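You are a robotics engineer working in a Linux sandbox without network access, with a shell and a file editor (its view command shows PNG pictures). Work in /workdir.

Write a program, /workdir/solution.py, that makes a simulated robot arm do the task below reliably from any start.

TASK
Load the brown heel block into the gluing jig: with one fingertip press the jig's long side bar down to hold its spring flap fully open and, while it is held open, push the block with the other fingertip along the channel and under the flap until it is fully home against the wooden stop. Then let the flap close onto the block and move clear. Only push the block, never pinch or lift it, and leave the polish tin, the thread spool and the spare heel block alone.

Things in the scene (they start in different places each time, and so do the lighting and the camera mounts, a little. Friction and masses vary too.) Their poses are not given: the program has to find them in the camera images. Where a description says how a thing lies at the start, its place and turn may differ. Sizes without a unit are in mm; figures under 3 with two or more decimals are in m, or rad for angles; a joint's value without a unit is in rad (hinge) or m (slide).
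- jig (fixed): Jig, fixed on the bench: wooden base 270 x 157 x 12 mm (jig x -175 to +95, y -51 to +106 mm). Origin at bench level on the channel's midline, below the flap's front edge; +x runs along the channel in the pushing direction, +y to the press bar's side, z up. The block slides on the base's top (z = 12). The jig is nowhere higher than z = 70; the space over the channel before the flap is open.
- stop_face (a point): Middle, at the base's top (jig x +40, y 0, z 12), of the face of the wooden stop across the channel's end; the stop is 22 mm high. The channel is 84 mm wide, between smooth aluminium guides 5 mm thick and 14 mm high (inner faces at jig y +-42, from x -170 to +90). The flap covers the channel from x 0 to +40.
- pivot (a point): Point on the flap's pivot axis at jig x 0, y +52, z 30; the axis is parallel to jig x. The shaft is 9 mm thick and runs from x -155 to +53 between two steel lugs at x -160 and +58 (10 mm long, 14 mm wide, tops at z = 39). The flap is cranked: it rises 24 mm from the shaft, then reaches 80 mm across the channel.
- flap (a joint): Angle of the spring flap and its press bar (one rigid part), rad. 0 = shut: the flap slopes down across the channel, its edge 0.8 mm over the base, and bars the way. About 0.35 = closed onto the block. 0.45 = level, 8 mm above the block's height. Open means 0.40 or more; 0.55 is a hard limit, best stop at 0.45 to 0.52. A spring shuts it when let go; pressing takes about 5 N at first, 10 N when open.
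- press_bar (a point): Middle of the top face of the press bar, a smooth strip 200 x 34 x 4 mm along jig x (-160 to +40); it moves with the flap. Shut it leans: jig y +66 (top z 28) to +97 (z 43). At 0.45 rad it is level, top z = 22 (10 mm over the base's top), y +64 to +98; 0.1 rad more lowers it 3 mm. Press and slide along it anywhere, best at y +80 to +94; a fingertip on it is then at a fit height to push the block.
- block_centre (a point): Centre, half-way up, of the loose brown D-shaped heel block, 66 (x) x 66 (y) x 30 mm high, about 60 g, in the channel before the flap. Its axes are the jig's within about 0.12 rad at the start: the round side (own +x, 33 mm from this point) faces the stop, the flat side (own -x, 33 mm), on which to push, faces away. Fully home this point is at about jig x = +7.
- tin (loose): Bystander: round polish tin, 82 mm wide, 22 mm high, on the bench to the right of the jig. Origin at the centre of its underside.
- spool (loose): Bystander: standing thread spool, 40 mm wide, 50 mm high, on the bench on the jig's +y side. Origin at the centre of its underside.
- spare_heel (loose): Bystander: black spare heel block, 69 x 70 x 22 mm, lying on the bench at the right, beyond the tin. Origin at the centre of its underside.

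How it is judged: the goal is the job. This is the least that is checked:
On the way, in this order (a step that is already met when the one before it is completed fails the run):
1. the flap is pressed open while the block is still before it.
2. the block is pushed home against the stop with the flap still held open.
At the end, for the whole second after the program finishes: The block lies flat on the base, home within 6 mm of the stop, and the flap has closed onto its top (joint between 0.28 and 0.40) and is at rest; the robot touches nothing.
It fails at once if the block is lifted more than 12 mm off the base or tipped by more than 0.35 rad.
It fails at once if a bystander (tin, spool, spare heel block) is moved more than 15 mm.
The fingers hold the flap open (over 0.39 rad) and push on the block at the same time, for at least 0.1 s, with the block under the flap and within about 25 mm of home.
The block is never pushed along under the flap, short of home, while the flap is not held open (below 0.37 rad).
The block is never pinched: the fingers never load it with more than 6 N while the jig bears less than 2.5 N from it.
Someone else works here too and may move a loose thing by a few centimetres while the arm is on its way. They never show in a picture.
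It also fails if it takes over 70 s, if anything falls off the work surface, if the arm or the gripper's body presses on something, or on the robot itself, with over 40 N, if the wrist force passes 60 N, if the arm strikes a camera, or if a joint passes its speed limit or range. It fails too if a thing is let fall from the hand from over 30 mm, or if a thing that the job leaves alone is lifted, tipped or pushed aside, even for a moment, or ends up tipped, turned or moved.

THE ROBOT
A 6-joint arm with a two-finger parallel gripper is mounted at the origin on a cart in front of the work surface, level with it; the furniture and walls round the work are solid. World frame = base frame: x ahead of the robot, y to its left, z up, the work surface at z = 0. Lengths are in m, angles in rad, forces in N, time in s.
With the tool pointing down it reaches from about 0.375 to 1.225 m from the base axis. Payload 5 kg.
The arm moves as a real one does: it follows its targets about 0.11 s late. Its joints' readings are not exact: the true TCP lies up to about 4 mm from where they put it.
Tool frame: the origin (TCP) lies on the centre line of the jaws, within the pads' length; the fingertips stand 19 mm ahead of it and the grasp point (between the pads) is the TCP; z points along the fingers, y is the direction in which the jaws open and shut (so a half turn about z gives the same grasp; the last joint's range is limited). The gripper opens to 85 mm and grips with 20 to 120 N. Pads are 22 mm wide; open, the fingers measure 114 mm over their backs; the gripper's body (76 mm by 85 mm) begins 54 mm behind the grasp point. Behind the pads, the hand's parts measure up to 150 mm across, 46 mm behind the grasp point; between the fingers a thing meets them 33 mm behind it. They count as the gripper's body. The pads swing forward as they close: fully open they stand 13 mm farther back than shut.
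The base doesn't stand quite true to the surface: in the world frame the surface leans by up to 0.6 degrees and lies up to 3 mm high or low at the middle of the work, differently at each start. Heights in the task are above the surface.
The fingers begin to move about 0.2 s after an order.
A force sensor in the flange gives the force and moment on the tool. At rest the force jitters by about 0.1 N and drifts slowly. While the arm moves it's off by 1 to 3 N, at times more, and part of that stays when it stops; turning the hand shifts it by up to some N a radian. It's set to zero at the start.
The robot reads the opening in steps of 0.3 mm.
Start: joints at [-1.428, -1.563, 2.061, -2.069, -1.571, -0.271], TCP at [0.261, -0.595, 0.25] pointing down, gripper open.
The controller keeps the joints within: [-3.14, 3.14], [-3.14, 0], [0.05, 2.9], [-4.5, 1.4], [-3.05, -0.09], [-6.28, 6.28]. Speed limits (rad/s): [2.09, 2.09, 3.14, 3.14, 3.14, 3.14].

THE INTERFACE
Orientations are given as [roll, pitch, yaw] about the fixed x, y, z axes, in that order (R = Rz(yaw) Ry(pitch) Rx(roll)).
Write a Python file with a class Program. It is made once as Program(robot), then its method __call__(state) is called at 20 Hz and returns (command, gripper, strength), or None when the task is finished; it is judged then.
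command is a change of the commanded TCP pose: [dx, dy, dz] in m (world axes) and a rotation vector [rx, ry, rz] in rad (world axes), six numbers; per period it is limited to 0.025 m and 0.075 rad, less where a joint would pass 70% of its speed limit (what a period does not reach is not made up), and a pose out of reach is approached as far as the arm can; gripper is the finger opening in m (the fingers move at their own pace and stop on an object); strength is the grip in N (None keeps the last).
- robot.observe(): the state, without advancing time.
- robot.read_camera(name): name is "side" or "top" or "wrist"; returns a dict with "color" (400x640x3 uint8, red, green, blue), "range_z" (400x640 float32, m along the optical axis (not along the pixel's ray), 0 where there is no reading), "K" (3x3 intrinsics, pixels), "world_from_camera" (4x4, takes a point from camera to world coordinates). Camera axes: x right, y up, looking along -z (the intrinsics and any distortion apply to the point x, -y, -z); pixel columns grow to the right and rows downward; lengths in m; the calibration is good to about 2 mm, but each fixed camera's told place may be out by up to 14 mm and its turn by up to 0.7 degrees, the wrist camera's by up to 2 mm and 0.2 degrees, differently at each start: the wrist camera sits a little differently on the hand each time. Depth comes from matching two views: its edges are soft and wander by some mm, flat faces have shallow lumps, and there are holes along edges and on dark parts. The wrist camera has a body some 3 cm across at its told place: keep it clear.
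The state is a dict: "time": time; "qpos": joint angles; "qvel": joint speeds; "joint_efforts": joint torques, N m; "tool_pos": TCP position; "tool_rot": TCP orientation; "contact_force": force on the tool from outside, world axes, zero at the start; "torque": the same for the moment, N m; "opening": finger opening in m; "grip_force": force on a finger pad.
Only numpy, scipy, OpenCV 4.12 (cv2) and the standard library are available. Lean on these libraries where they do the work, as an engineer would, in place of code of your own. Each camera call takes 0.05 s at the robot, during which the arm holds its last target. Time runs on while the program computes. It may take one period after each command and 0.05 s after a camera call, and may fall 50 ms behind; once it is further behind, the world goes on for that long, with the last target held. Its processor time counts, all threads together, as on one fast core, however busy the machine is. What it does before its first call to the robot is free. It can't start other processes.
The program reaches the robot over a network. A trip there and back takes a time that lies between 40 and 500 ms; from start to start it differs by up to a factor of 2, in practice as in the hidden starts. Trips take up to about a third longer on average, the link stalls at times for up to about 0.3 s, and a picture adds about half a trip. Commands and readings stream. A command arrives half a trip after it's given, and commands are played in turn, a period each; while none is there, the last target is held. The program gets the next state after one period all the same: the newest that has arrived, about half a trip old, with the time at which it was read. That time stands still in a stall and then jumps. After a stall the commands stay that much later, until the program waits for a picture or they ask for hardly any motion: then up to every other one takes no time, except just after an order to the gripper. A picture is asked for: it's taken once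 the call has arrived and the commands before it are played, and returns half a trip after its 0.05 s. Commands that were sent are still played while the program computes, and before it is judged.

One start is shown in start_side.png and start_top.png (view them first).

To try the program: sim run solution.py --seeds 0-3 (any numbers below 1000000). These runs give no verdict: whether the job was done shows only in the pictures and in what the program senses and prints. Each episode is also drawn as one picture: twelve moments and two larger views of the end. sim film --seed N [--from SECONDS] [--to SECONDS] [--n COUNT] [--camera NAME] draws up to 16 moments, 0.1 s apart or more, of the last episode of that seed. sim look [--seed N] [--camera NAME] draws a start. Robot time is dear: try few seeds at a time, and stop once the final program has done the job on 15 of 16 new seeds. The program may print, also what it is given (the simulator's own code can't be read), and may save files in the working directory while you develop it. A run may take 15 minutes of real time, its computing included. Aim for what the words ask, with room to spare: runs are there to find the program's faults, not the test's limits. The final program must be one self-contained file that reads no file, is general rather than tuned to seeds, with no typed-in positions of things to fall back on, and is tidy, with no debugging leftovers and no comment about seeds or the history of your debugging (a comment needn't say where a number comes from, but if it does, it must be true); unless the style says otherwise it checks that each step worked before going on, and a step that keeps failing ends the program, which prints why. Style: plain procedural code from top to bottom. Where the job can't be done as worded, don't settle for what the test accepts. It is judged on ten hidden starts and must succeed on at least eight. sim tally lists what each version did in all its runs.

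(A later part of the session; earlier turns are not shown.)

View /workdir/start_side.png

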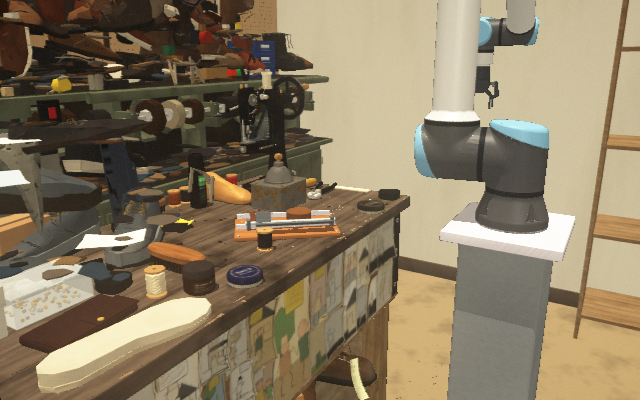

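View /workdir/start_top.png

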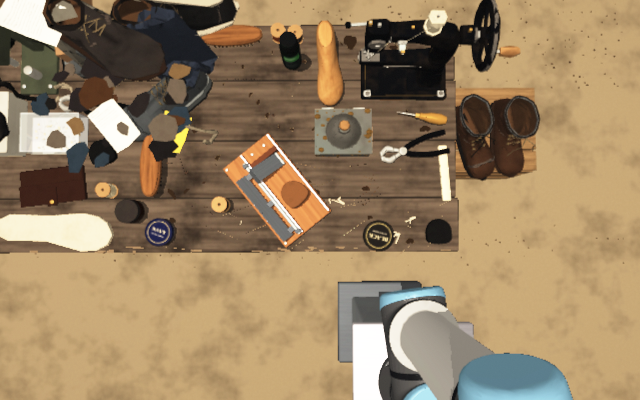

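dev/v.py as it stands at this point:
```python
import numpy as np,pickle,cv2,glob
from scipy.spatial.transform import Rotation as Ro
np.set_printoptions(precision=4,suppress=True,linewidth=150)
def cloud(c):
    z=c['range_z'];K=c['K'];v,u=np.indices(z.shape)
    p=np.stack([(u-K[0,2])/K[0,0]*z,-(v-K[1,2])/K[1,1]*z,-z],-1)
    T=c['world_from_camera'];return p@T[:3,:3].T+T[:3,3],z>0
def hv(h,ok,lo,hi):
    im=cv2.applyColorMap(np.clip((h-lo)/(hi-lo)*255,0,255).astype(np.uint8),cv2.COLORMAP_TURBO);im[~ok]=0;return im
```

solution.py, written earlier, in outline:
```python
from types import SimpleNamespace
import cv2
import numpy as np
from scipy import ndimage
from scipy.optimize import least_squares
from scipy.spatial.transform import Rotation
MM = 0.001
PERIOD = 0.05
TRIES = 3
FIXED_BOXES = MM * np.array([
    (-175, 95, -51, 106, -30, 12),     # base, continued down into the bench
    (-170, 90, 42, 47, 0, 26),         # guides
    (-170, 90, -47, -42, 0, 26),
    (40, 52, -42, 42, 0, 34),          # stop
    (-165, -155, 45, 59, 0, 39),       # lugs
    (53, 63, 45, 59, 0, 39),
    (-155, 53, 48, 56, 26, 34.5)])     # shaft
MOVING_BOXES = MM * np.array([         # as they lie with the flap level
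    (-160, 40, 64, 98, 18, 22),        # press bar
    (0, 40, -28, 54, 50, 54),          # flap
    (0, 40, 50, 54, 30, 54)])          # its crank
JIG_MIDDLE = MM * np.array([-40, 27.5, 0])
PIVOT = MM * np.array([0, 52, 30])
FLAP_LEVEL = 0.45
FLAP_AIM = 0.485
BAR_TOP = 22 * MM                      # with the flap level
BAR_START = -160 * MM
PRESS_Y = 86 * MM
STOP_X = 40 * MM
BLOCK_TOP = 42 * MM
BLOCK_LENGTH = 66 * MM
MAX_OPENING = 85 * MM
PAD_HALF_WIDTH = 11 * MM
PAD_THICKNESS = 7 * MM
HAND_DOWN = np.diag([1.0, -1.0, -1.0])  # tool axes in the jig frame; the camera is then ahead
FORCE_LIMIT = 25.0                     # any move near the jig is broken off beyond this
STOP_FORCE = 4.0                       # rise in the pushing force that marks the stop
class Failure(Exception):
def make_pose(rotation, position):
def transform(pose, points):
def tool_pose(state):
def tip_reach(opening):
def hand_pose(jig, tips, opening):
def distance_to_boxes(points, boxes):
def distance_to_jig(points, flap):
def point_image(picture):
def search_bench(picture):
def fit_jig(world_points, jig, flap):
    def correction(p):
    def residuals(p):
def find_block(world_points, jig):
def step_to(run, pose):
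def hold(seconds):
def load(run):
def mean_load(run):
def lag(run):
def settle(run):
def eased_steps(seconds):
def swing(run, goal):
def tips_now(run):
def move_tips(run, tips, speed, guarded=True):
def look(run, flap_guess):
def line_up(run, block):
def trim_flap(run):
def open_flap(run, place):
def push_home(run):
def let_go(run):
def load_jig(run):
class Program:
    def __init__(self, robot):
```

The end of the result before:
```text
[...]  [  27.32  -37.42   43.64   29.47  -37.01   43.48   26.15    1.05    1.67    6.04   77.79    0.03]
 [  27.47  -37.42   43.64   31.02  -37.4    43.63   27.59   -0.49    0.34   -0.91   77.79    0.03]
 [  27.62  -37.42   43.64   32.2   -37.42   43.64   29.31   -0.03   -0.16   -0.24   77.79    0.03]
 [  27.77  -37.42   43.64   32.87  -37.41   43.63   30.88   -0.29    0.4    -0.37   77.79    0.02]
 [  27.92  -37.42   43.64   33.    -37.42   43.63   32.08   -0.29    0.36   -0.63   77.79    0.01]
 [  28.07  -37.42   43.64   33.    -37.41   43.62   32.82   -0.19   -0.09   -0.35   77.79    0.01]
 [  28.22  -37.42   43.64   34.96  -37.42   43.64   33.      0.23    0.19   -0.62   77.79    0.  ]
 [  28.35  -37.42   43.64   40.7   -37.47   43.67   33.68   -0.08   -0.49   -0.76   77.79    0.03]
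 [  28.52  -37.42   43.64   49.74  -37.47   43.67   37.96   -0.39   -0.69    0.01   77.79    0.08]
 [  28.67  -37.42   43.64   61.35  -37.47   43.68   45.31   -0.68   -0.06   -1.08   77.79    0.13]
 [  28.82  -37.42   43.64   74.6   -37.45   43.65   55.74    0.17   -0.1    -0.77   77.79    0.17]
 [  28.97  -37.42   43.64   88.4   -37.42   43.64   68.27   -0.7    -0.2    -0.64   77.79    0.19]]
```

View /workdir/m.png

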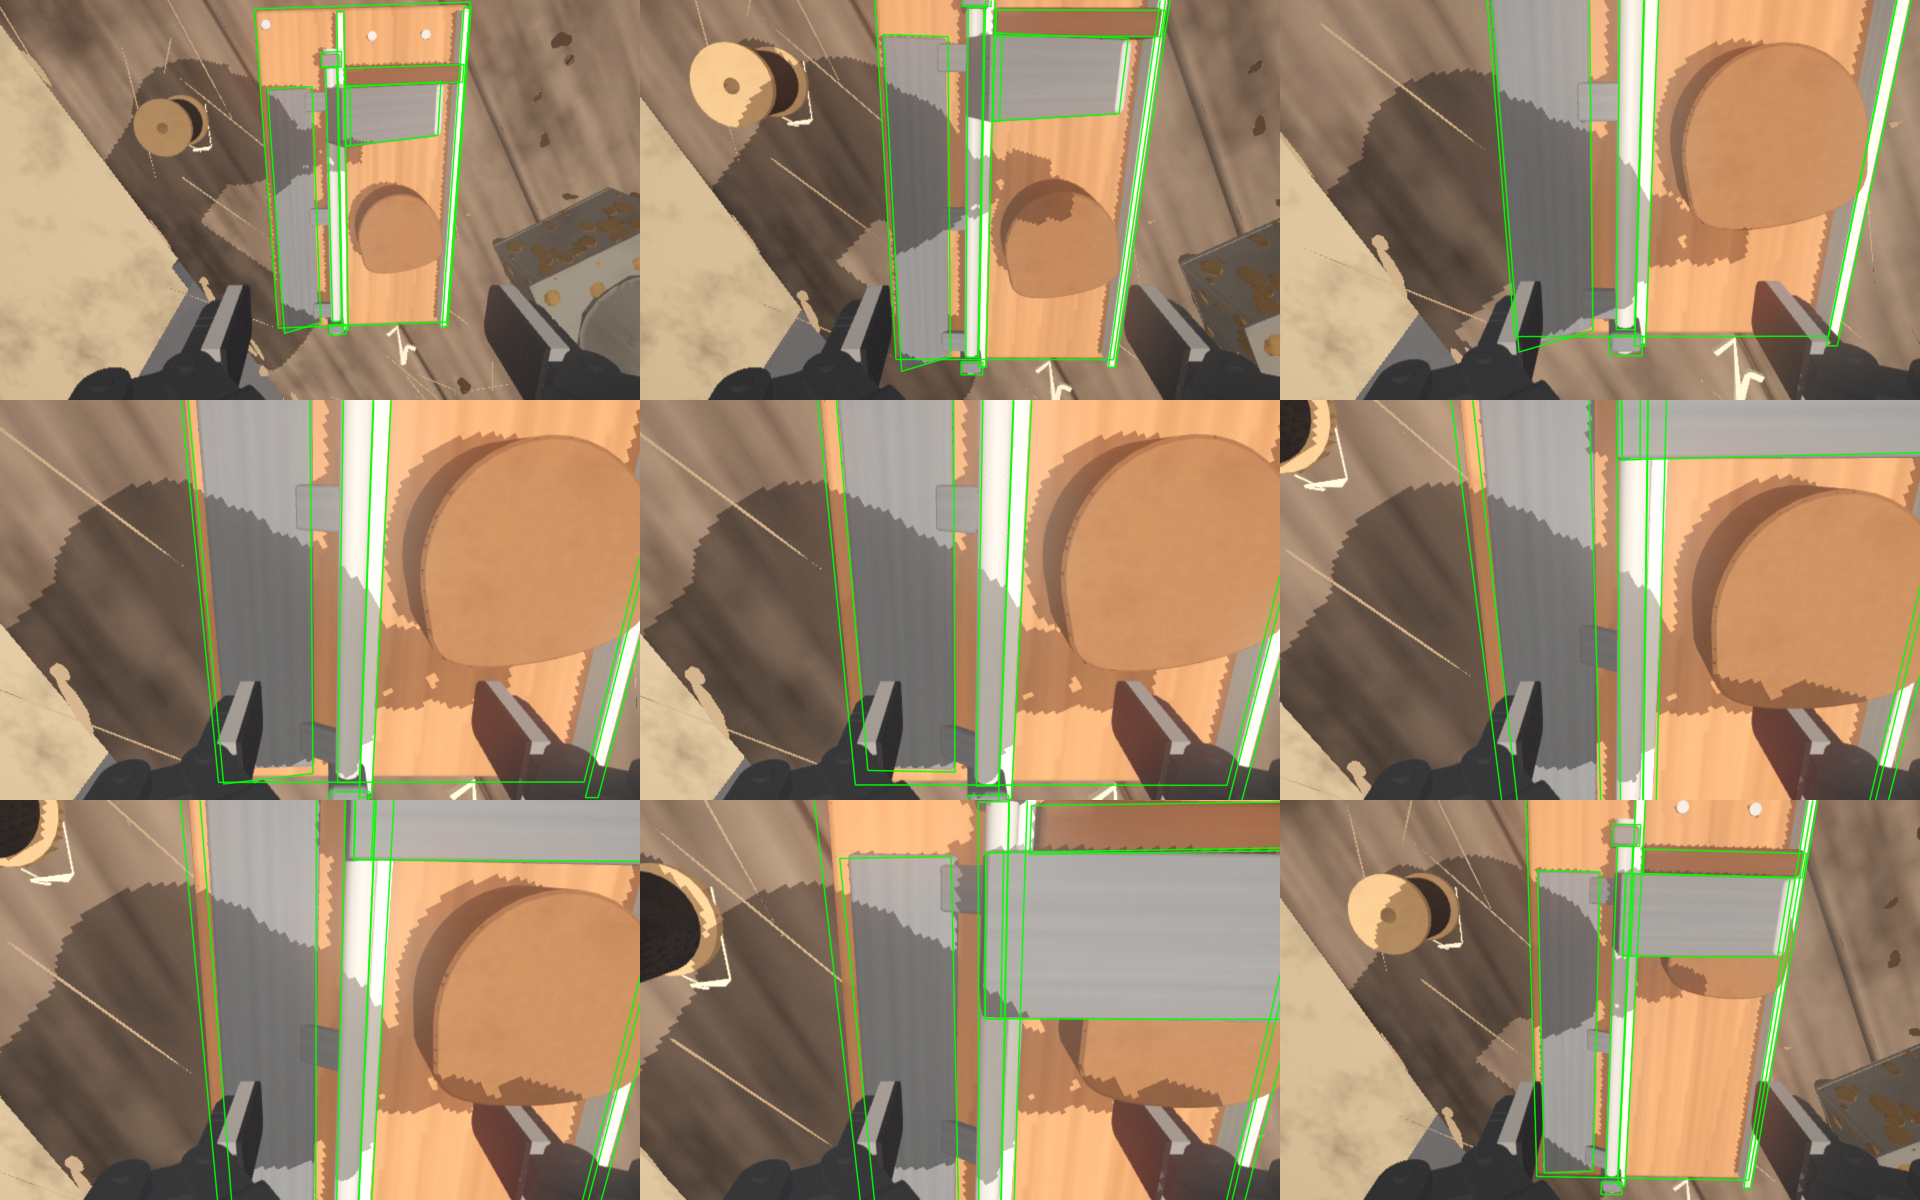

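```bash
cd /workdir/dev; cat > e.py <<'E'
import sys;sys.path.insert(0,'..')
from v import *
from solution import *
L=pickle.load(open(sys.argv[1],'rb'));pics=L['pics'][1:];J=pics[1]['jig'];rows=[]
for n in (1,2,3,4,5,7,8):
    c=pics[n];P,ok=point_image(c);p=transform(np.linalg.inv(J),P[ok])*1e3
    tip=transform(np.linalg.inv(J),c['target'][:3,3])*1e3
    im=np.full((280,1100,3),255,np.uint8)
    for g in range(-60,120,10): cv2.line(im,(int((120-g)*6),0),(int((120-g)*6),280),(220,220,220))
    for g in (0,12,22,30,42,54): cv2.line(im,(0,int(270-g*4.5)),(1100,int(270-g*4.5)),(220,220,220))
    for k,col in (((p[:,0]>max(-60,tip[0]+22))&(p[:,0]<-5),(255,0,0)),((p[:,0]>5)&(p[:,0]<18),(0,0,255)),((p[:,0]>max(-130,tip[0]+22))&(p[:,0]<-80),(0,160,0))):
        q=p[k];u=((120-q[:,1])*6).astype(int);v=(270-q[:,2]*4.5).astype(int);g=(u>=0)&(u<1100)&(v>=0)&(v<280);im[v[g],u[g]]=col
    for b in MOVING_BOXES:
        cs=np.array([(0,b[2],b[4]),(0,b[3],b[4]),(0,b[3],b[5]),(0,b[2],b[5])]);cs=(Ro.from_euler('x',.45-c['flap']).apply(cs-PIVOT)+PIVOT)*1e3
        cv2.polylines(im,[np.c_[(120-cs[:,1])*6,270-cs[:,2]*4.5].astype(int)],True,0)
    cv2.putText(im,'%d %.3f'%(n,c['flap']),(5,20),0,.6,0);rows.append(im)
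rows.append(rows[0]*0)
cv2.imwrite('../m.png',np.hstack([np.vstack(rows[:4]),np.vstack(rows[4:])]))
E
python3 e.py ../data/r414267.pkl
```

View /workdir/m.png

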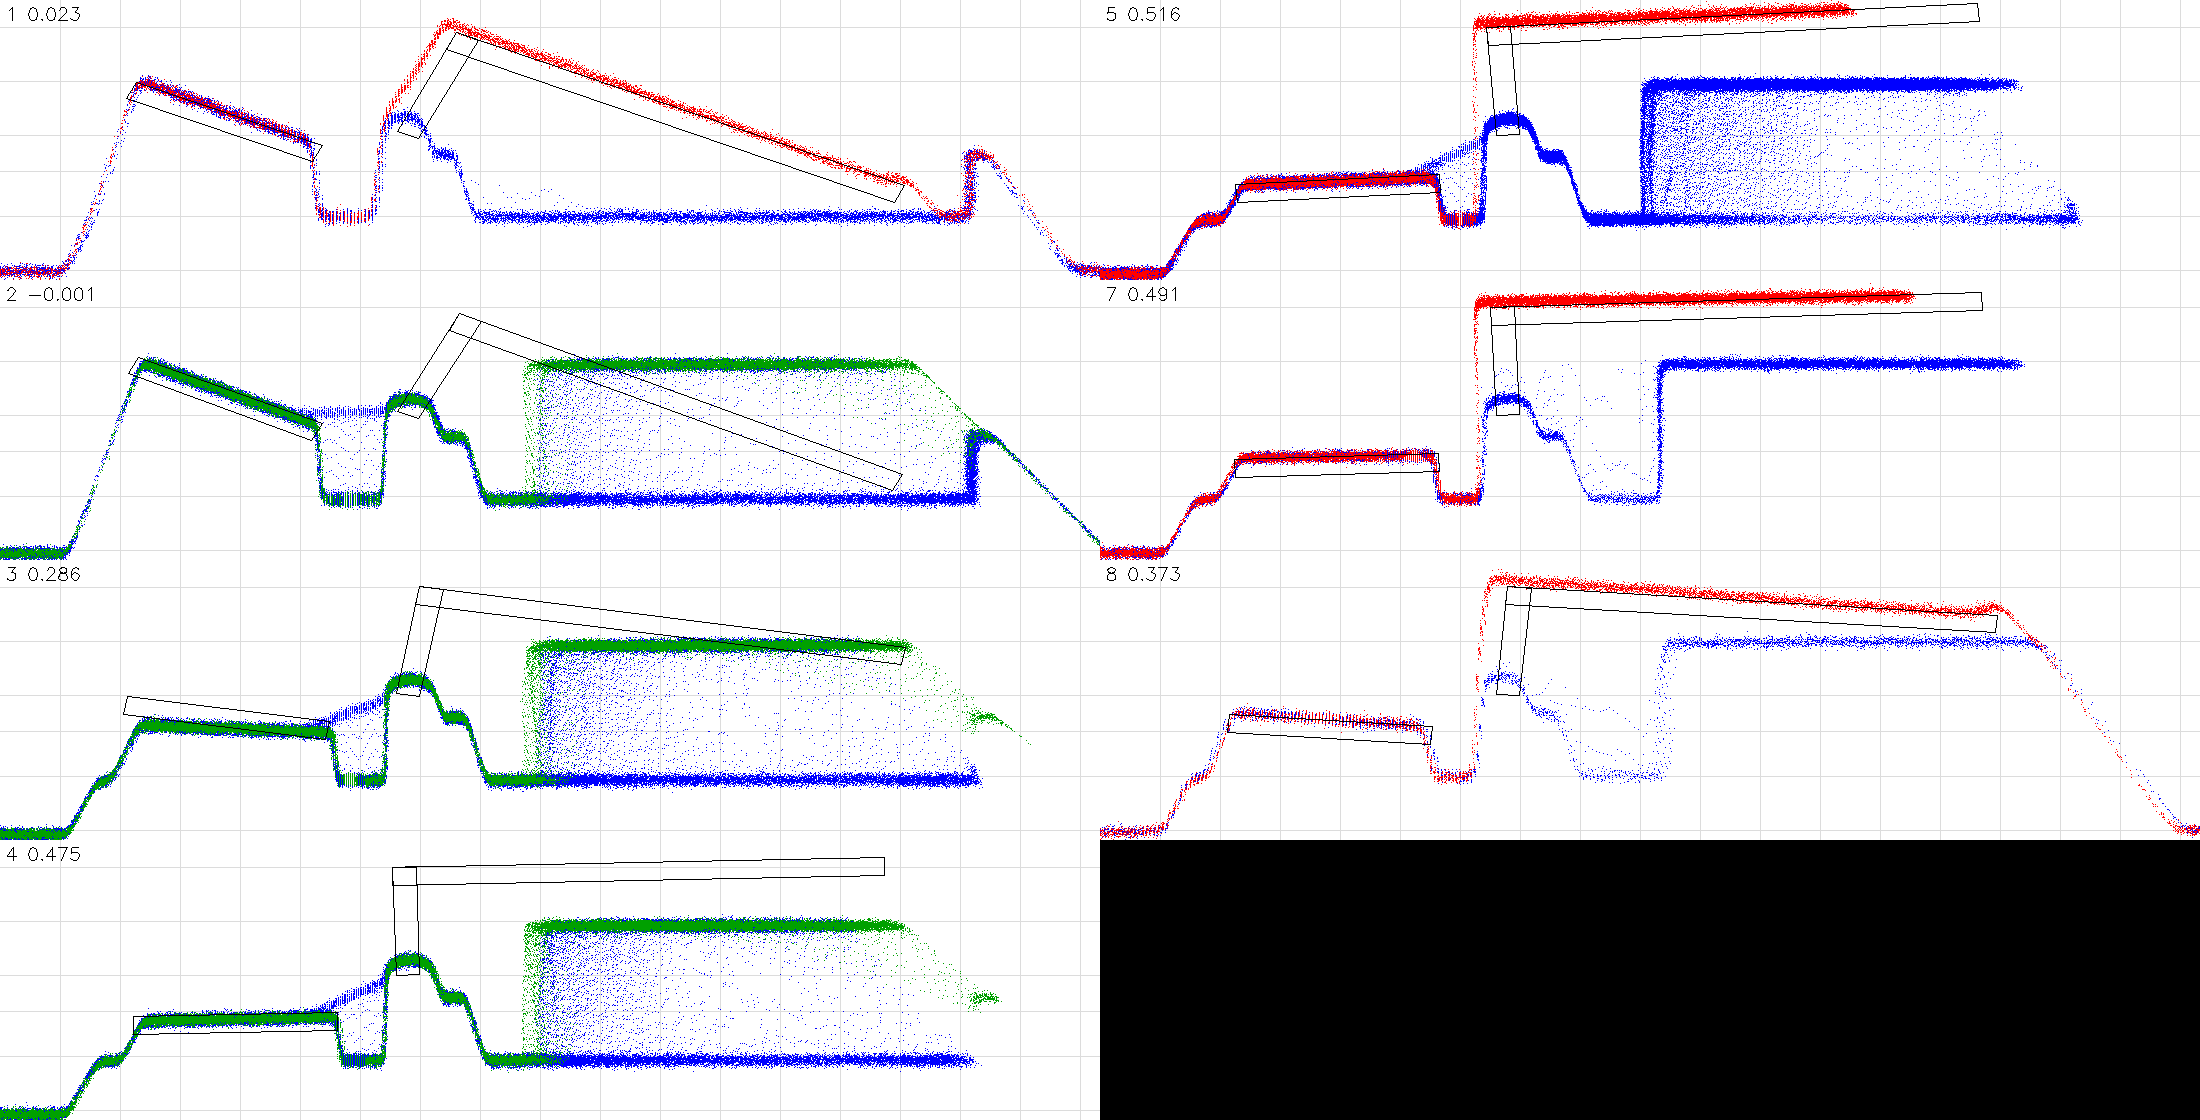

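```bash
cd /workdir; cat > solution.py <<'E'
"""Load the heel block into the gluing jig.

The open hand comes down astride the jig's shaft: one fingertip presses the side bar, the
other lands behind the block. Sliding along the channel then pushes the block home with
the flap held open. Lengths are in m, angles in rad, forces in N; poses are 4x4 matrices.
"""
from types import SimpleNamespace

import cv2
import numpy as np
from scipy import ndimage
from scipy.optimize import least_squares
from scipy.spatial.transform import Rotation

MM = 0.001
PERIOD = 0.05
TRIES = 3
LAST_RETRY = 42.0                      # s; a try begun later could not end in time

# The jig in its own frame. Boxes are (x0, x1, y0, y1, z0, z1).
FIXED_BOXES = MM * np.array([
    (-175, 95, -51, 106, -30, 12),     # base, continued down into the bench
    (-170, 90, 42, 47, 0, 26),         # guides
    (-170, 90, -47, -42, 0, 26),
    (40, 52, -42, 42, 0, 34),          # stop
    (-165, -155, 45, 59, 0, 39),       # lugs
    (53, 63, 45, 59, 0, 39),
    (-155, 53, 48, 56, 26, 34.5)])     # shaft
MOVING_BOXES = MM * np.array([         # as they lie with the flap level
    (-160, 40, 64, 98, 18, 22),        # press bar
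    (0, 40, -28, 56, 52, 56),          # flap
    (0, 40, 48, 56, 30, 56)])          # its crank
JIG_MIDDLE = MM * np.array([-40, 27.5, 0])
PIVOT = MM * np.array([0, 52, 30])
BASE_TOP = 12 * MM
BAR_TOP = 22 * MM                      # with the flap level
BAR_START = -160 * MM
PRESS_Y = 86 * MM
STOP_X = 40 * MM
FLAP_LEVEL = 0.45
FLAP_AIM = 0.48
BLOCK_TOP = 42 * MM
BLOCK_LENGTH = 66 * MM

# The hand.
MAX_OPENING = 85 * MM
PAD_HALF_WIDTH = 11 * MM
PAD_THICKNESS = 7 * MM
HAND_DOWN = np.diag([1.0, -1.0, -1.0])  # tool axes in the jig frame; the camera is then ahead
FORCE_LIMIT = 22.0                     # a guarded move is broken off beyond this
STOP_FORCE = 4.0                       # rise in the pushing force that marks the stop


class Failure(Exception):
    """A step did not work; the text says why."""


# ---------------------------------------------------------------- geometry

def make_pose(rotation, position):
    pose = np.eye(4)
    pose[:3, :3], pose[:3, 3] = rotation, position
    return pose


def transform(pose, points):
    return points @ pose[:3, :3].T + pose[:3, 3]


def tool_pose(state):
    return make_pose(Rotation.from_euler("xyz", state["tool_rot"]).as_matrix(), state["tool_pos"])


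def tip_reach(opening):
    """How far the fingertips stand ahead of the TCP: the pads swing on an arc as they open."""
    return np.sqrt((57 * MM) ** 2 - (opening / 2 - 5 * MM) ** 2) - 37.5 * MM


def hand_pose(jig, tips, opening):
    """The tool pose that puts the point midway between the fingertips at `tips` (jig frame)."""
    return jig @ make_pose(HAND_DOWN, np.add(tips, [0, 0, tip_reach(opening)]))


def distance_to_boxes(points, boxes):
    """Signed distance from each point to the nearest box."""
    outside = np.maximum(boxes[:, 0::2] - points[:, None], points[:, None] - boxes[:, 1::2])
    distance = np.linalg.norm(np.maximum(outside, 0), axis=2) + np.minimum(outside.max(axis=2), 0)
    return distance.min(axis=1)


def distance_to_shut_jig(points):
    """Signed distance from points (jig frame) to the shut jig and the bench under it."""
    levelled = Rotation.from_euler("x", -FLAP_LEVEL).apply(points - PIVOT) + PIVOT
    return np.minimum.reduce([points[:, 2], distance_to_boxes(points, FIXED_BOXES),
                              distance_to_boxes(levelled, MOVING_BOXES)])


def fit_plane(points, bands):
    """Coefficients of z = a x + b y + c, refitted to the points within ever narrower bands."""
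    design = np.c_[points[:, :2], np.ones(len(points))]
    plane = np.array([0, 0, np.median(points[:, 2])])
    for band in bands:
        near = np.abs(points[:, 2] - design @ plane) < band
        plane = np.linalg.lstsq(design[near], points[near, 2], rcond=None)[0]
    return plane


# ---------------------------------------------------------------- perception

def point_image(picture):
    """The world point of every pixel, and the mask of those with a reading."""
    depth, k = picture["range_z"], picture["K"]
    row, column = np.indices(depth.shape)
    points = np.stack([(column - k[0, 2]) / k[0, 0] * depth,
                       (k[1, 2] - row) / k[1, 1] * depth, -depth], axis=-1)
    return transform(picture["world_from_camera"], points), depth > 0


def search_bench(picture):
    """Rough jig pose: match the jig's relief with the top camera's height map."""
    points, valid = point_image(picture)
    points = points[valid]
    points = points[(np.abs(points[:, 2]) < 0.3) & (np.hypot(*points[:, :2].T) < 1.1)]
    bench = fit_plane(points[np.abs(points[:, 2]) < 0.04][::7], MM * np.array([15, 10, 6, 4, 4]))
    heights = np.clip(points[:, 2] - points[:, :2] @ bench[:2] - bench[2], -10 * MM, 60 * MM)

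    cell, half = 5 * MM, 38
    edges = [np.arange(v.min() - 0.1, v.max() + 0.1, cell) for v in points[:, :2].T]
    total = np.histogram2d(*points[:, :2].T, edges, weights=heights)[0]
    count = np.histogram2d(*points[:, :2].T, edges)[0]
    height_map = (total / np.maximum(count, 1)).astype(np.float32)

    # The shut jig seen from above, with a rim of bench but without the block's part of the channel.
    x, y = np.mgrid[-half:half + 1, -half:half + 1] * cell + JIG_MIDDLE[:2, None, None]
    slope = np.tan(FLAP_LEVEL)
    tops = [*FIXED_BOXES[:, [0, 1, 2, 3, 5]],
            (BAR_START, STOP_X, 66 * MM, 97 * MM, 28 * MM + slope * (y - 66 * MM)),
            (0, STOP_X, -30 * MM, 42 * MM, 19 * MM + slope * (y + 30 * MM))]
    relief = np.max([z * ((x0 < x) & (x < x1) & (y0 < y) & (y < y1))
                     for x0, x1, y0, y1, z in tops], axis=0)
    relief = cv2.GaussianBlur(relief.astype(np.float32), (0, 0), 1)
    used = (np.abs(x - JIG_MIDDLE[0]) < 155 * MM) & (np.abs(y - JIG_MIDDLE[1]) < 98 * MM)
    used &= ~((-150 * MM < x) & (x < 0) & (np.abs(y) < 42 * MM))

    matches = []
    for degrees in range(0, 360, 5):
        turn = cv2.getRotationMatrix2D((half, half), degrees, 1)
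        template = cv2.warpAffine(relief, turn, relief.shape)
        mask = cv2.warpAffine(used.astype(np.float32), turn, relief.shape, flags=cv2.INTER_NEAREST)
        score = cv2.matchTemplate(height_map, template, cv2.TM_SQDIFF, mask=mask) / mask.sum()
        matches.append((score.min(), degrees, *np.unravel_index(score.argmin(), score.shape)))
    error, degrees, i, j = min(matches)
    if error > (9 * MM) ** 2:
        raise Failure("nothing in the top picture looks like the jig")
    middle = np.array([edges[0][i + half], edges[1][j + half]]) + cell / 2
    rotation = Rotation.from_euler("z", degrees, degrees=True).as_matrix()
    return make_pose(rotation, [*middle, middle @ bench[:2] + bench[2]] - rotation @ JIG_MIDDLE)


def fit_jig(points):
    """Fit the shut jig to points given in a guessed jig frame; returns its pose in that frame."""
    on_jig = (np.abs(points - JIG_MIDDLE) < MM * np.array([155, 98, 75])).all(axis=1)
    on_block = (np.abs(points[:, 1]) < 40 * MM) & (points[:, 0] < -5 * MM) & (points[:, 2] > 16 * MM)
    points = points[on_jig & ~on_block]
    if len(points) < 4000:
        raise Failure("the wrist camera sees too little of the jig")
    points = points[np.random.default_rng(0).choice(len(points), 4000, replace=False)]

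    def correction(p):
        return make_pose(Rotation.from_rotvec(p[3:]).as_matrix(), p[:3])

    def residuals(p):
        return distance_to_shut_jig(transform(correction(p), points))

    p = np.zeros(6)
    for tolerance in (5 * MM, 1 * MM):
        fit = least_squares(residuals, p, loss="cauchy", f_scale=tolerance, ftol=1e-4,
                            x_scale=[1, 1, 1, 10, 10, 10], max_nfev=20)
        p = fit.x
    if np.mean(np.abs(fit.fun) < 2 * MM) < 0.75:
        raise Failure("the wrist picture does not match the jig")
    return np.linalg.inv(correction(p))


def level(points):
    """Refer the heights of points (jig frame) to the base and bench seen in the same picture."""
    x, y, z = points.T
    base = (np.abs(z - BASE_TOP) < 3 * MM) & (np.abs(y - JIG_MIDDLE[1]) < 70 * MM)
    bench = (np.abs(z) < 3 * MM) & (112 * MM < y) & (y < 140 * MM)
    flat = np.c_[x, y, z - BASE_TOP * base][(base | bench) & (np.abs(x - JIG_MIDDLE[0]) < 130 * MM)]
    if len(flat) < 1000:
        raise Failure("the jig's base is not where it was")
    a, b, c = fit_plane(flat[::5], MM * np.array([2, 1, 1]))
    return np.c_[x, y, z - a * x - b * y - c]


def flap_angle(points):
    """The flap's angle, from the height of the press bar's top face."""
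    x, y, z = points.T
    bar = (BAR_START + 5 * MM < x) & (x < STOP_X - 5 * MM) & (74 * MM < y) & (y < 92 * MM)
    bar &= (15 * MM < z) & (z < 46 * MM)
    if bar.sum() < 300:
        raise Failure("the press bar is not seen")
    _, out, up = (points[bar] - PIVOT).T
    dip = -np.arctan2(up, out) - np.arcsin((PIVOT[2] - BAR_TOP) / np.hypot(out, up))
    return FLAP_LEVEL + np.median(dip)


def find_block(points):
    """Jig x of the block's flat side and jig y of its middle, from the visible part of its top."""
    x, y, z = points.T
    top = np.abs(z - BLOCK_TOP) < 4 * MM
    x_edges, y_edges = MM * np.arange(-180, -2), MM * np.arange(-43, 44)
    seen = np.histogram2d(x[top], y[top], [x_edges, y_edges])[0] > 0
    labels, _ = ndimage.label(ndimage.binary_opening(ndimage.binary_closing(seen), iterations=2))
    areas = np.bincount(labels.ravel(), minlength=2)[1:]
    if areas.max() < 300:
        raise Failure("no block is seen in the channel")
    i, j = np.nonzero(labels == areas.argmax() + 1)
    middle = j.mean()
    rear = np.median([i[j == column].min() for column in np.unique(j[np.abs(j - middle) < 6])])
    return x_edges[0] + rear * MM, y_edges[0] + (middle + 0.5) * MM


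# ---------------------------------------------------------------- moving and sensing
# Functions that take time are generators: each value they yield is one period's command.
# `run` holds the robot, its newest state, the commanded pose and opening, the force
# sensor's zero and the jig's pose.

def step_to(run, pose):
    turn = Rotation.from_matrix(pose[:3, :3] @ run.target[:3, :3].T).as_rotvec()
    shift = pose[:3, 3] - run.target[:3, 3]
    run.target = pose
    yield np.r_[shift, turn]


def hold(seconds):
    for _ in range(round(seconds / PERIOD)):
        yield np.zeros(6)


def load(run):
    """Force on the hand, in jig axes."""
    return run.state["contact_force"] @ run.jig[:3, :3] - run.force_zero


def mean_load(run):
    samples = []
    for _ in range(4):
        yield from hold(PERIOD)
        samples.append(load(run))
    return np.mean(samples, axis=0)


def guard(run, direction):
    """If the load is too high, give way against the direction of travel and fail."""
    if np.linalg.norm(load(run)) > FORCE_LIMIT:
        relief = run.state["tool_pos"] - 2 * MM * direction / np.linalg.norm(direction)
        yield from step_to(run, make_pose(run.target[:3, :3], relief))
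        raise Failure("the hand met an unexpected resistance")


def settle(run):
    """Wait until the arm reports that it is at rest on its target."""
    for _ in range(round(3 / PERIOD)):
        yield from hold(PERIOD)
        lag = np.linalg.norm(run.state["tool_pos"] - run.target[:3, 3])
        if lag < 3 * MM and np.abs(run.state["qvel"]).max() < 0.005:
            return
    raise Failure("the arm did not reach its target")


def eased_steps(seconds):
    count = int(np.ceil(max(seconds, 0.4) / PERIOD))
    return 0.5 - 0.5 * np.cos(np.pi * np.arange(1, count + 1) / count)


def swing(run, goal):
    """Go to `goal` on an arc about the robot's base, drawn in on the way to clear the bench."""
    start = run.target
    a, b = (np.array([np.hypot(x, y), np.arctan2(y, x), z]) for x, y, z in (start[:3, 3], goal[:3, 3]))
    base_turn = Rotation.from_euler("z", b[1] - a[1])
    hand_turn = (base_turn.inv() * Rotation.from_matrix(goal[:3, :3] @ start[:3, :3].T)).as_rotvec()
    for u in eased_steps((abs(b[1] - a[1]) + np.linalg.norm(hand_turn)) / 0.6 + 1):
        radius, bearing, z = a + u * (b - a) + np.sin(np.pi * u) * np.array([-0.07, 0, 0.03])
        turn = Rotation.from_euler("z", bearing - a[1]) * Rotation.from_rotvec(u * hand_turn)
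        position = [radius * np.cos(bearing), radius * np.sin(bearing), z]
        yield from step_to(run, make_pose(turn.as_matrix() @ start[:3, :3], position))
    yield from settle(run)


def tips_now(run):
    """Commanded point midway between the fingertips, in the jig frame."""
    return transform(np.linalg.inv(run.jig) @ run.target, np.array([0, 0, tip_reach(run.opening)]))


def move_tips(run, tips, speed, guarded=False):
    """Move the fingertips in a straight line to `tips` (jig frame) at a mean `speed`."""
    start, goal = run.target, hand_pose(run.jig, tips, run.opening)
    shift = goal[:3, 3] - start[:3, 3]
    turn = Rotation.from_matrix(goal[:3, :3] @ start[:3, :3].T).as_rotvec()
    for u in eased_steps(max(np.linalg.norm(shift) / speed, np.linalg.norm(turn) / 0.3)):
        rotation = Rotation.from_rotvec(u * turn).as_matrix() @ start[:3, :3]
        yield from step_to(run, make_pose(rotation, start[:3, 3] + u * shift))
        if guarded:
            yield from guard(run, shift)
    yield from settle(run)
    if guarded:
        yield from guard(run, shift)


def look(run):
    """The points of a wrist picture in the jig frame, without those on the fingers."""
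    yield from hold(0.15)
    points, valid = point_image(run.robot.read_camera("wrist"))
    in_tool = transform(np.linalg.inv(run.target), points)
    hand = (in_tool[..., 2] < tip_reach(run.opening) + 8 * MM) & (np.abs(in_tool[..., 0]) < 20 * MM)
    valid &= ~ndimage.binary_dilation(hand & valid, iterations=6)
    return transform(np.linalg.inv(run.jig), points[valid])


# ---------------------------------------------------------------- the job

def spot_jig(run):
    yield from hold(PERIOD)
    run.jig = search_bench(run.robot.read_camera("top"))


def survey_jig(run, tips):
    yield from move_tips(run, tips, 0.09)
    run.jig = run.jig @ fit_jig((yield from look(run)))


def line_up(run):
    """Hover with one fingertip over the bar and the other just behind the block's middle."""
    rear, middle = find_block(level((yield from look(run))))
    for _ in range(TRIES + 1):
        run.opening = min(PRESS_Y - middle - PAD_THICKNESS, MAX_OPENING)
        x = max(rear - PAD_HALF_WIDTH - 10 * MM, BAR_START - 2 * MM)
        y = PRESS_Y - (run.opening + PAD_THICKNESS) / 2
        yield from move_tips(run, [x, y, BLOCK_TOP + 10 * MM], 0.08)
        aimed_at = middle
        rear, middle = find_block(level((yield from look(run))))
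        gap = rear - x - PAD_HALF_WIDTH
        fingers_set = abs(run.state["opening"] - run.opening) < 2 * MM
        if fingers_set and 2 * MM < gap < 15 * MM and abs(middle - aimed_at) < 3 * MM:
            return
    raise Failure("could not line up behind the block")


def trim_flap(run):
    """Correct the fingertip's height until the camera shows the flap properly open."""
    for _ in range(TRIES + 1):
        angle = flap_angle(level((yield from look(run))))
        if abs(angle - FLAP_AIM) < 0.015:
            return
        drop = np.clip((FLAP_AIM - angle) * (PRESS_Y - PIVOT[1]), -3 * MM, 3 * MM)
        yield from move_tips(run, tips_now(run) - [0, 0, drop], 0.004, guarded=True)
    raise Failure(f"the flap stays at {angle:.2f} rad")


def open_flap(run):
    """Press the bar down, slowly at first in case the other fingertip lands on the block."""
    run.force_zero = run.force_zero + (yield from mean_load(run))
    x, y, _ = tips_now(run)
    yield from move_tips(run, [x, y, BLOCK_TOP - 4 * MM], 0.007, guarded=True)
    yield from move_tips(run, [x, y, BAR_TOP + 2 * MM], 0.010, guarded=True)
    if (yield from mean_load(run))[2] < 3:
        raise Failure("the fingertip does not feel the press bar")
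    yield from trim_flap(run)


def push_home(run):
    """Slide along the bar, pushing the block, until the stop is felt."""
    home = STOP_X - BLOCK_LENGTH - PAD_HALF_WIDTH
    for x in (home - STOP_X - 5 * MM, home - 6 * MM):   # block just before the flap, then the stop
        if x > tips_now(run)[0] + MM:
            yield from move_tips(run, [x, *tips_now(run)[1:]], 0.018, guarded=True)
            yield from trim_flap(run)

    creep = run.jig[:3, 0] * 2 * MM * PERIOD
    resistance = []
    while tips_now(run)[0] < home + 9 * MM:
        clock = run.state["time"]
        yield from step_to(run, make_pose(np.eye(3), creep) @ run.target)
        yield from guard(run, creep)
        resistance.append(-load(run)[0])
        # Friction on the bar builds up over the first steps, then holds steady until the stop.
        if len(resistance) > 25 and min(resistance[-2:]) > np.median(resistance[15:]) + STOP_FORCE:
            yield from hold(0.3)
            return
        if run.state["time"] == clock:     # the link has stalled: don't run ahead of the readings
            yield from hold(PERIOD)
    raise Failure("the stop was not felt")


def let_go(run):
    """Ease off the block, let the flap down gently and rise clear of the jig."""
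    x, y, z = tips_now(run)
    x = max(x - 4 * MM, BAR_START - 2 * MM)
    yield from move_tips(run, [x, y, z], 0.008)
    yield from move_tips(run, [x, y, max(z, 32 * MM)], 0.007)
    yield from move_tips(run, [x, y, 130 * MM], 0.06)


def load_block(run):
    try:
        yield from line_up(run)
        yield from open_flap(run)
        yield from push_home(run)
    except Failure:
        yield from let_go(run)
        raise
    yield from let_go(run)

    points = level((yield from look(run)))
    shortfall, angle = STOP_X - BLOCK_LENGTH - find_block(points)[0], flap_angle(points)
    result = f"the block is {shortfall / MM:.0f} mm short of the stop, the flap at {angle:.2f} rad"
    if shortfall > 4 * MM or not 0.28 < angle < 0.40:
        raise Failure(result)
    print(f"Done: {result}.")


def persist(run, step, *arguments):
    """Carry out a step, trying again if it fails while there is time."""
    for tries in range(1, TRIES + 1):
        try:
            return (yield from step(run, *arguments))
        except Failure as failure:
            if tries == TRIES or run.state["time"] > LAST_RETRY:
                raise
            print(f"Trying again: {failure}.")


def do_job(run):
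    far_view, near_view = MM * np.array([-40, 30, 220]), MM * np.array([-55, 40, 130])
    try:
        yield from persist(run, spot_jig)
        yield from swing(run, hand_pose(run.jig, far_view, run.opening))
        yield from persist(run, survey_jig, far_view)
        yield from persist(run, survey_jig, near_view)
        yield from persist(run, load_block)
    except Failure as failure:
        print(f"Giving up: {failure}.")


class Program:
    def __init__(self, robot):
        state = robot.observe()
        self.run = SimpleNamespace(robot=robot, state=state, target=tool_pose(state),
                                   opening=MAX_OPENING, force_zero=np.zeros(3), jig=None)
        self.commands = do_job(self.run)

    def __call__(self, state):
        self.run.state = state
        command = next(self.commands, None)
        return None if command is None else (command, self.run.opening, None)
E
cat > dev/f.py <<'E'
import sys;sys.path.insert(0,'..')
from v import *
from solution import *
L=pickle.load(open(sys.argv[1],'rb'));J=search_bench(L['pics'][0])
def pts(c,J):
    r=SimpleNamespace(robot=SimpleNamespace(read_camera=lambda n:c),target=c['target'],opening=c['opening'],jig=J)
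    g=look(r)
    try:
        while 1: next(g)
    except StopIteration as e: return e.value
pics=L['pics'][1:]
J0=J
for c in pics[:2]: J=J@fit_jig(pts(c,J));print(J[:3,3]*1e3,Ro.from_matrix(J[:3,:3]).as_euler('xyz'))
for c in pics:
    p=pts(c,J);q=level(p);print('%.3f %.3f'%(flap_angle(p),flap_angle(q)),np.array(find_block(q))*1e3)
rng=np.random.default_rng(1)
for i in range(12):
    G=J@make_pose(Ro.from_rotvec(rng.uniform(-1,1,3)*[.02,.02,.08]).as_matrix(),rng.choice([-1,1],3)*[.025,.025,.008])
    try:
        for c in pics[:2]: G=G@fit_jig(pts(c,G))
        print((np.linalg.inv(J)@G)[:3,3]*1e3)
    except Failure as e: print(e)
E
cd dev; python3 f.py ../data/r414267.pkl
```

```text
[556.4694 390.4598  -1.6912] [0.0139 0.0085 1.0778]
[557.2797 390.3057  -2.0111] [0.0151 0.0079 1.0767]
0.003 0.010 [-107.       1.502]
-0.000 0.000 [-107.        0.5198]
0.004 -0.013 [-107.       -0.5125]
0.422 0.397 [-104.        0.5764]
0.503 0.477 [-104.        1.2877]
0.517 0.499 [-61.      -1.5745]
0.484 0.465 [-60.      -1.7452]
0.483 0.468 [-22.      -3.1043]
0.351 0.352 [-26.      -7.8522]
[-0.2856  0.0445 -0.0451]
[-0.1022 -0.0807 -0.0314]
[-0.0556  0.052   0.0064]
[-0.1743 -0.1287 -0.03  ]
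[0.1419 0.0088 0.0044]
[-0.2174  0.0108 -0.0097]
[ 0.146   0.0739 -0.0006]
[-0.039  -0.0359 -0.0035]
[-0.0949 -0.0108  0.0097]
[-0.0322 -0.0319 -0.0128]
[-0.0951 -0.0272 -0.0008]
[-0.0545  0.0253 -0.0226]
```

```bash
cd /workdir; cat > dev/hook.py <<'E'

import pickle as _pk
_P=Program;_look=look;_lg=let_go;_LOG=dict(t=[],pics=[])
def look(run):
    p=yield from _look(run)
    try: q=level(p);a=flap_angle(q);b=find_block(q)
    except Failure as e: a=0;b=(0,0)
    print('t=%.1f tips'%run.state['time'],(tips_now(run)*1e3).round(1),'flap %.3f'%a,'blk',(np.array(b)*1e3).round(1),'F',load(run).round(1),'op %.0f'%(run.state['opening']*1e3))
    _LOG['pics'][-1].update(jig=run.jig,flap=a,block=b,target=run.target,opening=run.opening)
    return p
def let_go(run):
    print('t=%.1f STOP at'%run.state['time'],(tips_now(run)*1e3).round(1),load(run).round(1))
    yield from _lg(run)
class _R:
    def __init__(s,r): s.r=r
    def observe(s): return s.r.observe()
    def read_camera(s,n):
        c=s.r.read_camera(n);_LOG['pics'].append(c);return c
class Program(_P):
    def __init__(s,r): super().__init__(_R(r))
    def __call__(s,st):
        o=super().__call__(st);r=s.run
        if r.jig is not None:
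            m=transform(np.linalg.inv(r.jig)@tool_pose(st),np.array([0,0,tip_reach(r.opening)]))
            _LOG['t'].append([st['time'],*tips_now(r)*1e3,*m*1e3,*load(r),st['opening']*1e3,np.abs(st['qvel']).max()])
        if o is None:
            n='/workdir/data/r%d.pkl'%int(_LOG['pics'][0]['world_from_camera'][0,3]*1e6);print(n);_pk.dump(_LOG,open(n,'wb'))
        return o
E
cat solution.py dev/hook.py > dev/t.py; sim run dev/t.py --seeds 2-5
```

```text
seed 2: ran (32.56 s, 0.75 s of it while the program computed)
  peaks (forces smoothed over 0.04 s; joint_speed as a share of its limit): {'wrist_N': 21.84, 'joint_speed': 0.32}
  printed:
    t=5.4 tips [-40.  30. 220.] flap 0.000 blk [0. 0.] F [ 1.   3.2 -0.1] op 85
    t=7.5 tips [-55.  40. 130.] flap -0.007 blk [-94.    2.1] F [1.1 4.  0.8] op 85
    t=8.0 tips [-55.   40.4 130.5] flap -0.001 blk [-95.    2.6] F [1.1 4.1 0.6] op 85
    t=9.8 tips [-116.    44.3   52. ] flap -0.012 blk [-95.5   1.5] F [1.1 4.  0.2] op 76
    t=14.1 tips [-116.    44.3   24. ] flap 0.398 blk [-92.    2.1] F [-1.6 -2.5  7.7] op 76
    t=15.2 tips [-116.    44.3   21.2] flap 0.474 blk [-92.    2.7] F [-2.  -4.2  9.8] op 76
    t=17.7 tips [-82.   44.3  21.2] flap 0.493 blk [-60.    1.6] F [-5.2  0.2  8.3] op 76
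    t=20.4 tips [-43.   44.3  21.2] flap 0.500 blk [-22.    1.5] F [-5.3  0.7  8.5] op 76
    t=21.1 tips [-43.   44.3  21.9] flap 0.481 blk [-21.    1.2] F [-4.5  1.8  7.2] op 76
    t=26.7 STOP at [-32.8  44.3  21.9] [-15.3  -0.1  16. ]
    t=31.1 tips [-36.8  44.3 130. ] flap 0.351 blk [-26.    0.7] F [-0.  -0.3 -1.2] op 76
    Done: the block is -0 mm short of the stop, the flap at 0.35 rad.
    /workdir/data/r393853.pkl
seed 3: ran (33.79 s, 0.75 s of it while the program computed)
  peaks (forces smoothed over 0.04 s; joint_speed as a share of its limit): {'wrist_N': 20.37, 'joint_speed': 0.29}
  printed:
    t=5.8 tips [-40.  30. 220.] flap 0.203 blk [-100.5   11.8] F [-2.9  1.5 -0.4] op 85
    t=7.7 tips [-55.  40. 130.] flap -0.010 blk [-1.14e+02  1.00e-01] F [-3.3  2.1 -0. ] op 85
    t=8.2 tips [-55.   40.7 130.6] flap -0.000 blk [-114.     0.9] F [-3.   2.1 -0.3] op 85
    t=10.1 tips [-135.    43.4   52. ] flap -0.015 blk [-114.    -0.8] F [-3.   2.2 -0.2] op 78
    t=14.4 tips [-135.    43.4   24. ] flap 0.363 blk [-111.     0.7] F [-0.9  0.   7.3] op 78
    t=15.6 tips [-135.    43.4   21. ] flap 0.444 blk [-111.     1.4] F [-2.9 -3.9  9.5] op 78
    t=16.4 tips [-135.    43.4   19.8] flap 0.478 blk [-111.     1.7] F [-3.3 -4.3 10.8] op 78
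    t=19.7 tips [-82.   43.4  19.8] flap 0.502 blk [-61.  -0.] F [-5.6  0.3  9.2] op 78
    t=20.4 tips [-82.   43.4  20.5] flap 0.480 blk [-60.   -0.2] F [-5.6  1.7  8. ] op 78
    t=23.0 tips [-43.   43.4  20.5] flap 0.483 blk [-21.   -1.1] F [-5.3 -0.2  8.9] op 78
    t=27.8 STOP at [-34.3  43.4  20.5] [-13.8   0.3  14.9]
    t=32.3 tips [-38.3  43.4 130. ] flap 0.350 blk [-26.   -3.2] F [ 0.1  0.1 -0.8] op 78
    Done: the block is -0 mm short of the stop, the flap at 0.35 rad.
    /workdir/data/r396855.pkl
seed 4: ran (30.24 s, 0.74 s of it while the program computed)
  peaks (forces smoothed over 0.04 s; joint_speed as a share of its limit): {'wrist_N': 20.52, 'joint_speed': 0.32}
  printed:
    t=5.6 tips [-40.  30. 220.] flap 0.000 blk [0. 0.] F [ 6.5 -5.9 -0. ] op 85
    t=7.3 tips [-55.  40. 130.] flap -0.009 blk [-94.   -0.3] F [ 6.2 -5.6  0.7] op 85
    t=7.7 tips [-55.4  40.5 130.4] flap -0.005 blk [-93.    0.3] F [ 6.2 -5.5  0.6] op 85
    t=9.4 tips [-114.    43.2   52. ] flap -0.012 blk [-95.   -0.7] F [ 6.9 -5.1  0.3] op 79
    t=13.7 tips [-114.    43.2   24. ] flap 0.427 blk [-91.    0.4] F [-2.2 -4.1  8.6] op 79
    t=14.5 tips [-114.    43.2   22.2] flap 0.476 blk [-91.5   0.9] F [-2.5 -4.4 10.5] op 79
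    t=16.8 tips [-82.   43.2  22.2] flap 0.496 blk [-60.   -0.6] F [-5.7  0.1  9. ] op 79
    t=17.5 tips [-82.   43.2  22.8] flap 0.481 blk [-61.   -0.6] F [-4.9  1.4  7.5] op 79
    t=20.1 tips [-43.   43.2  22.8] flap 0.488 blk [-22.  -2.] F [-6.1  0.3  8.8] op 79
    t=24.7 STOP at [-34.7  43.2  22.8] [-14.1   0.2  15.5]
    t=28.8 tips [-38.7  43.2 130. ] flap 0.351 blk [-26.   -2.8] F [-0.7 -0.3 -1.2] op 79
    Done: the block is -0 mm short of the stop, the flap at 0.35 rad.
    /workdir/data/r414795.pkl
seed 5: ran (31.53 s, 0.63 s of it while the program computed)
  peaks (forces smoothed over 0.04 s; joint_speed as a share of its limit): {'wrist_N': 21.04, 'joint_speed': 0.31}
  printed:
    t=5.6 tips [-40.  30. 220.] flap 0.004 blk [-119.    1.] F [-6.3 -3.9 -0.1] op 85
    t=7.4 tips [-55.  40. 130.] flap -0.009 blk [-116.    -0.3] F [-6.3 -3.8  0.5] op 85
    t=7.9 tips [-55.5  40.7 130. ] flap 0.001 blk [-117.     0.4] F [-6.4 -3.6  0.4] op 85
    t=9.8 tips [-138.    43.2   52. ] flap -0.013 blk [-116.    -0.9] F [-5.8 -3.7  0.8] op 79
    t=14.3 tips [-138.    43.2   24. ] flap 0.449 blk [-113.     0.6] F [-2.9 -3.9  9.3] op 79
    t=15.0 tips [-138.    43.2   22.9] flap 0.478 blk [-114.     0.9] F [-2.6 -3.7 10.7] op 79
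    t=18.6 tips [-82.   43.2  22.9] flap 0.499 blk [-61.   -0.2] F [-5.6  0.9  9.2] op 79
    t=19.4 tips [-82.   43.2  23.6] flap 0.480 blk [-61.   -0.4] F [-4.9  1.9  8.3] op 79
    t=22.0 tips [-43.   43.2  23.6] flap 0.483 blk [-21.   -0.8] F [-5.2 -0.1  8.6] op 79
    t=26.0 STOP at [-35.9  43.2  23.6] [-14.4   0.   15.9]
    t=30.1 tips [-39.9  43.2 130. ] flap 0.352 blk [-26.   -1.7] F [-1.  -0.2 -0.9] op 79
    Done: the block is -0 mm short of the stop, the flap at 0.35 rad.
    /workdir/data/r384042.pkl
seed 2 drawn, picture: /workdir/pics/film_10_2.png
seed 3 drawn, picture: /workdir/pics/film_10_3.png
seed 4 drawn, picture: /workdir/pics/film_10_4.png
seed 5 drawn, picture: /workdir/pics/film_10_5.png
4 run
```

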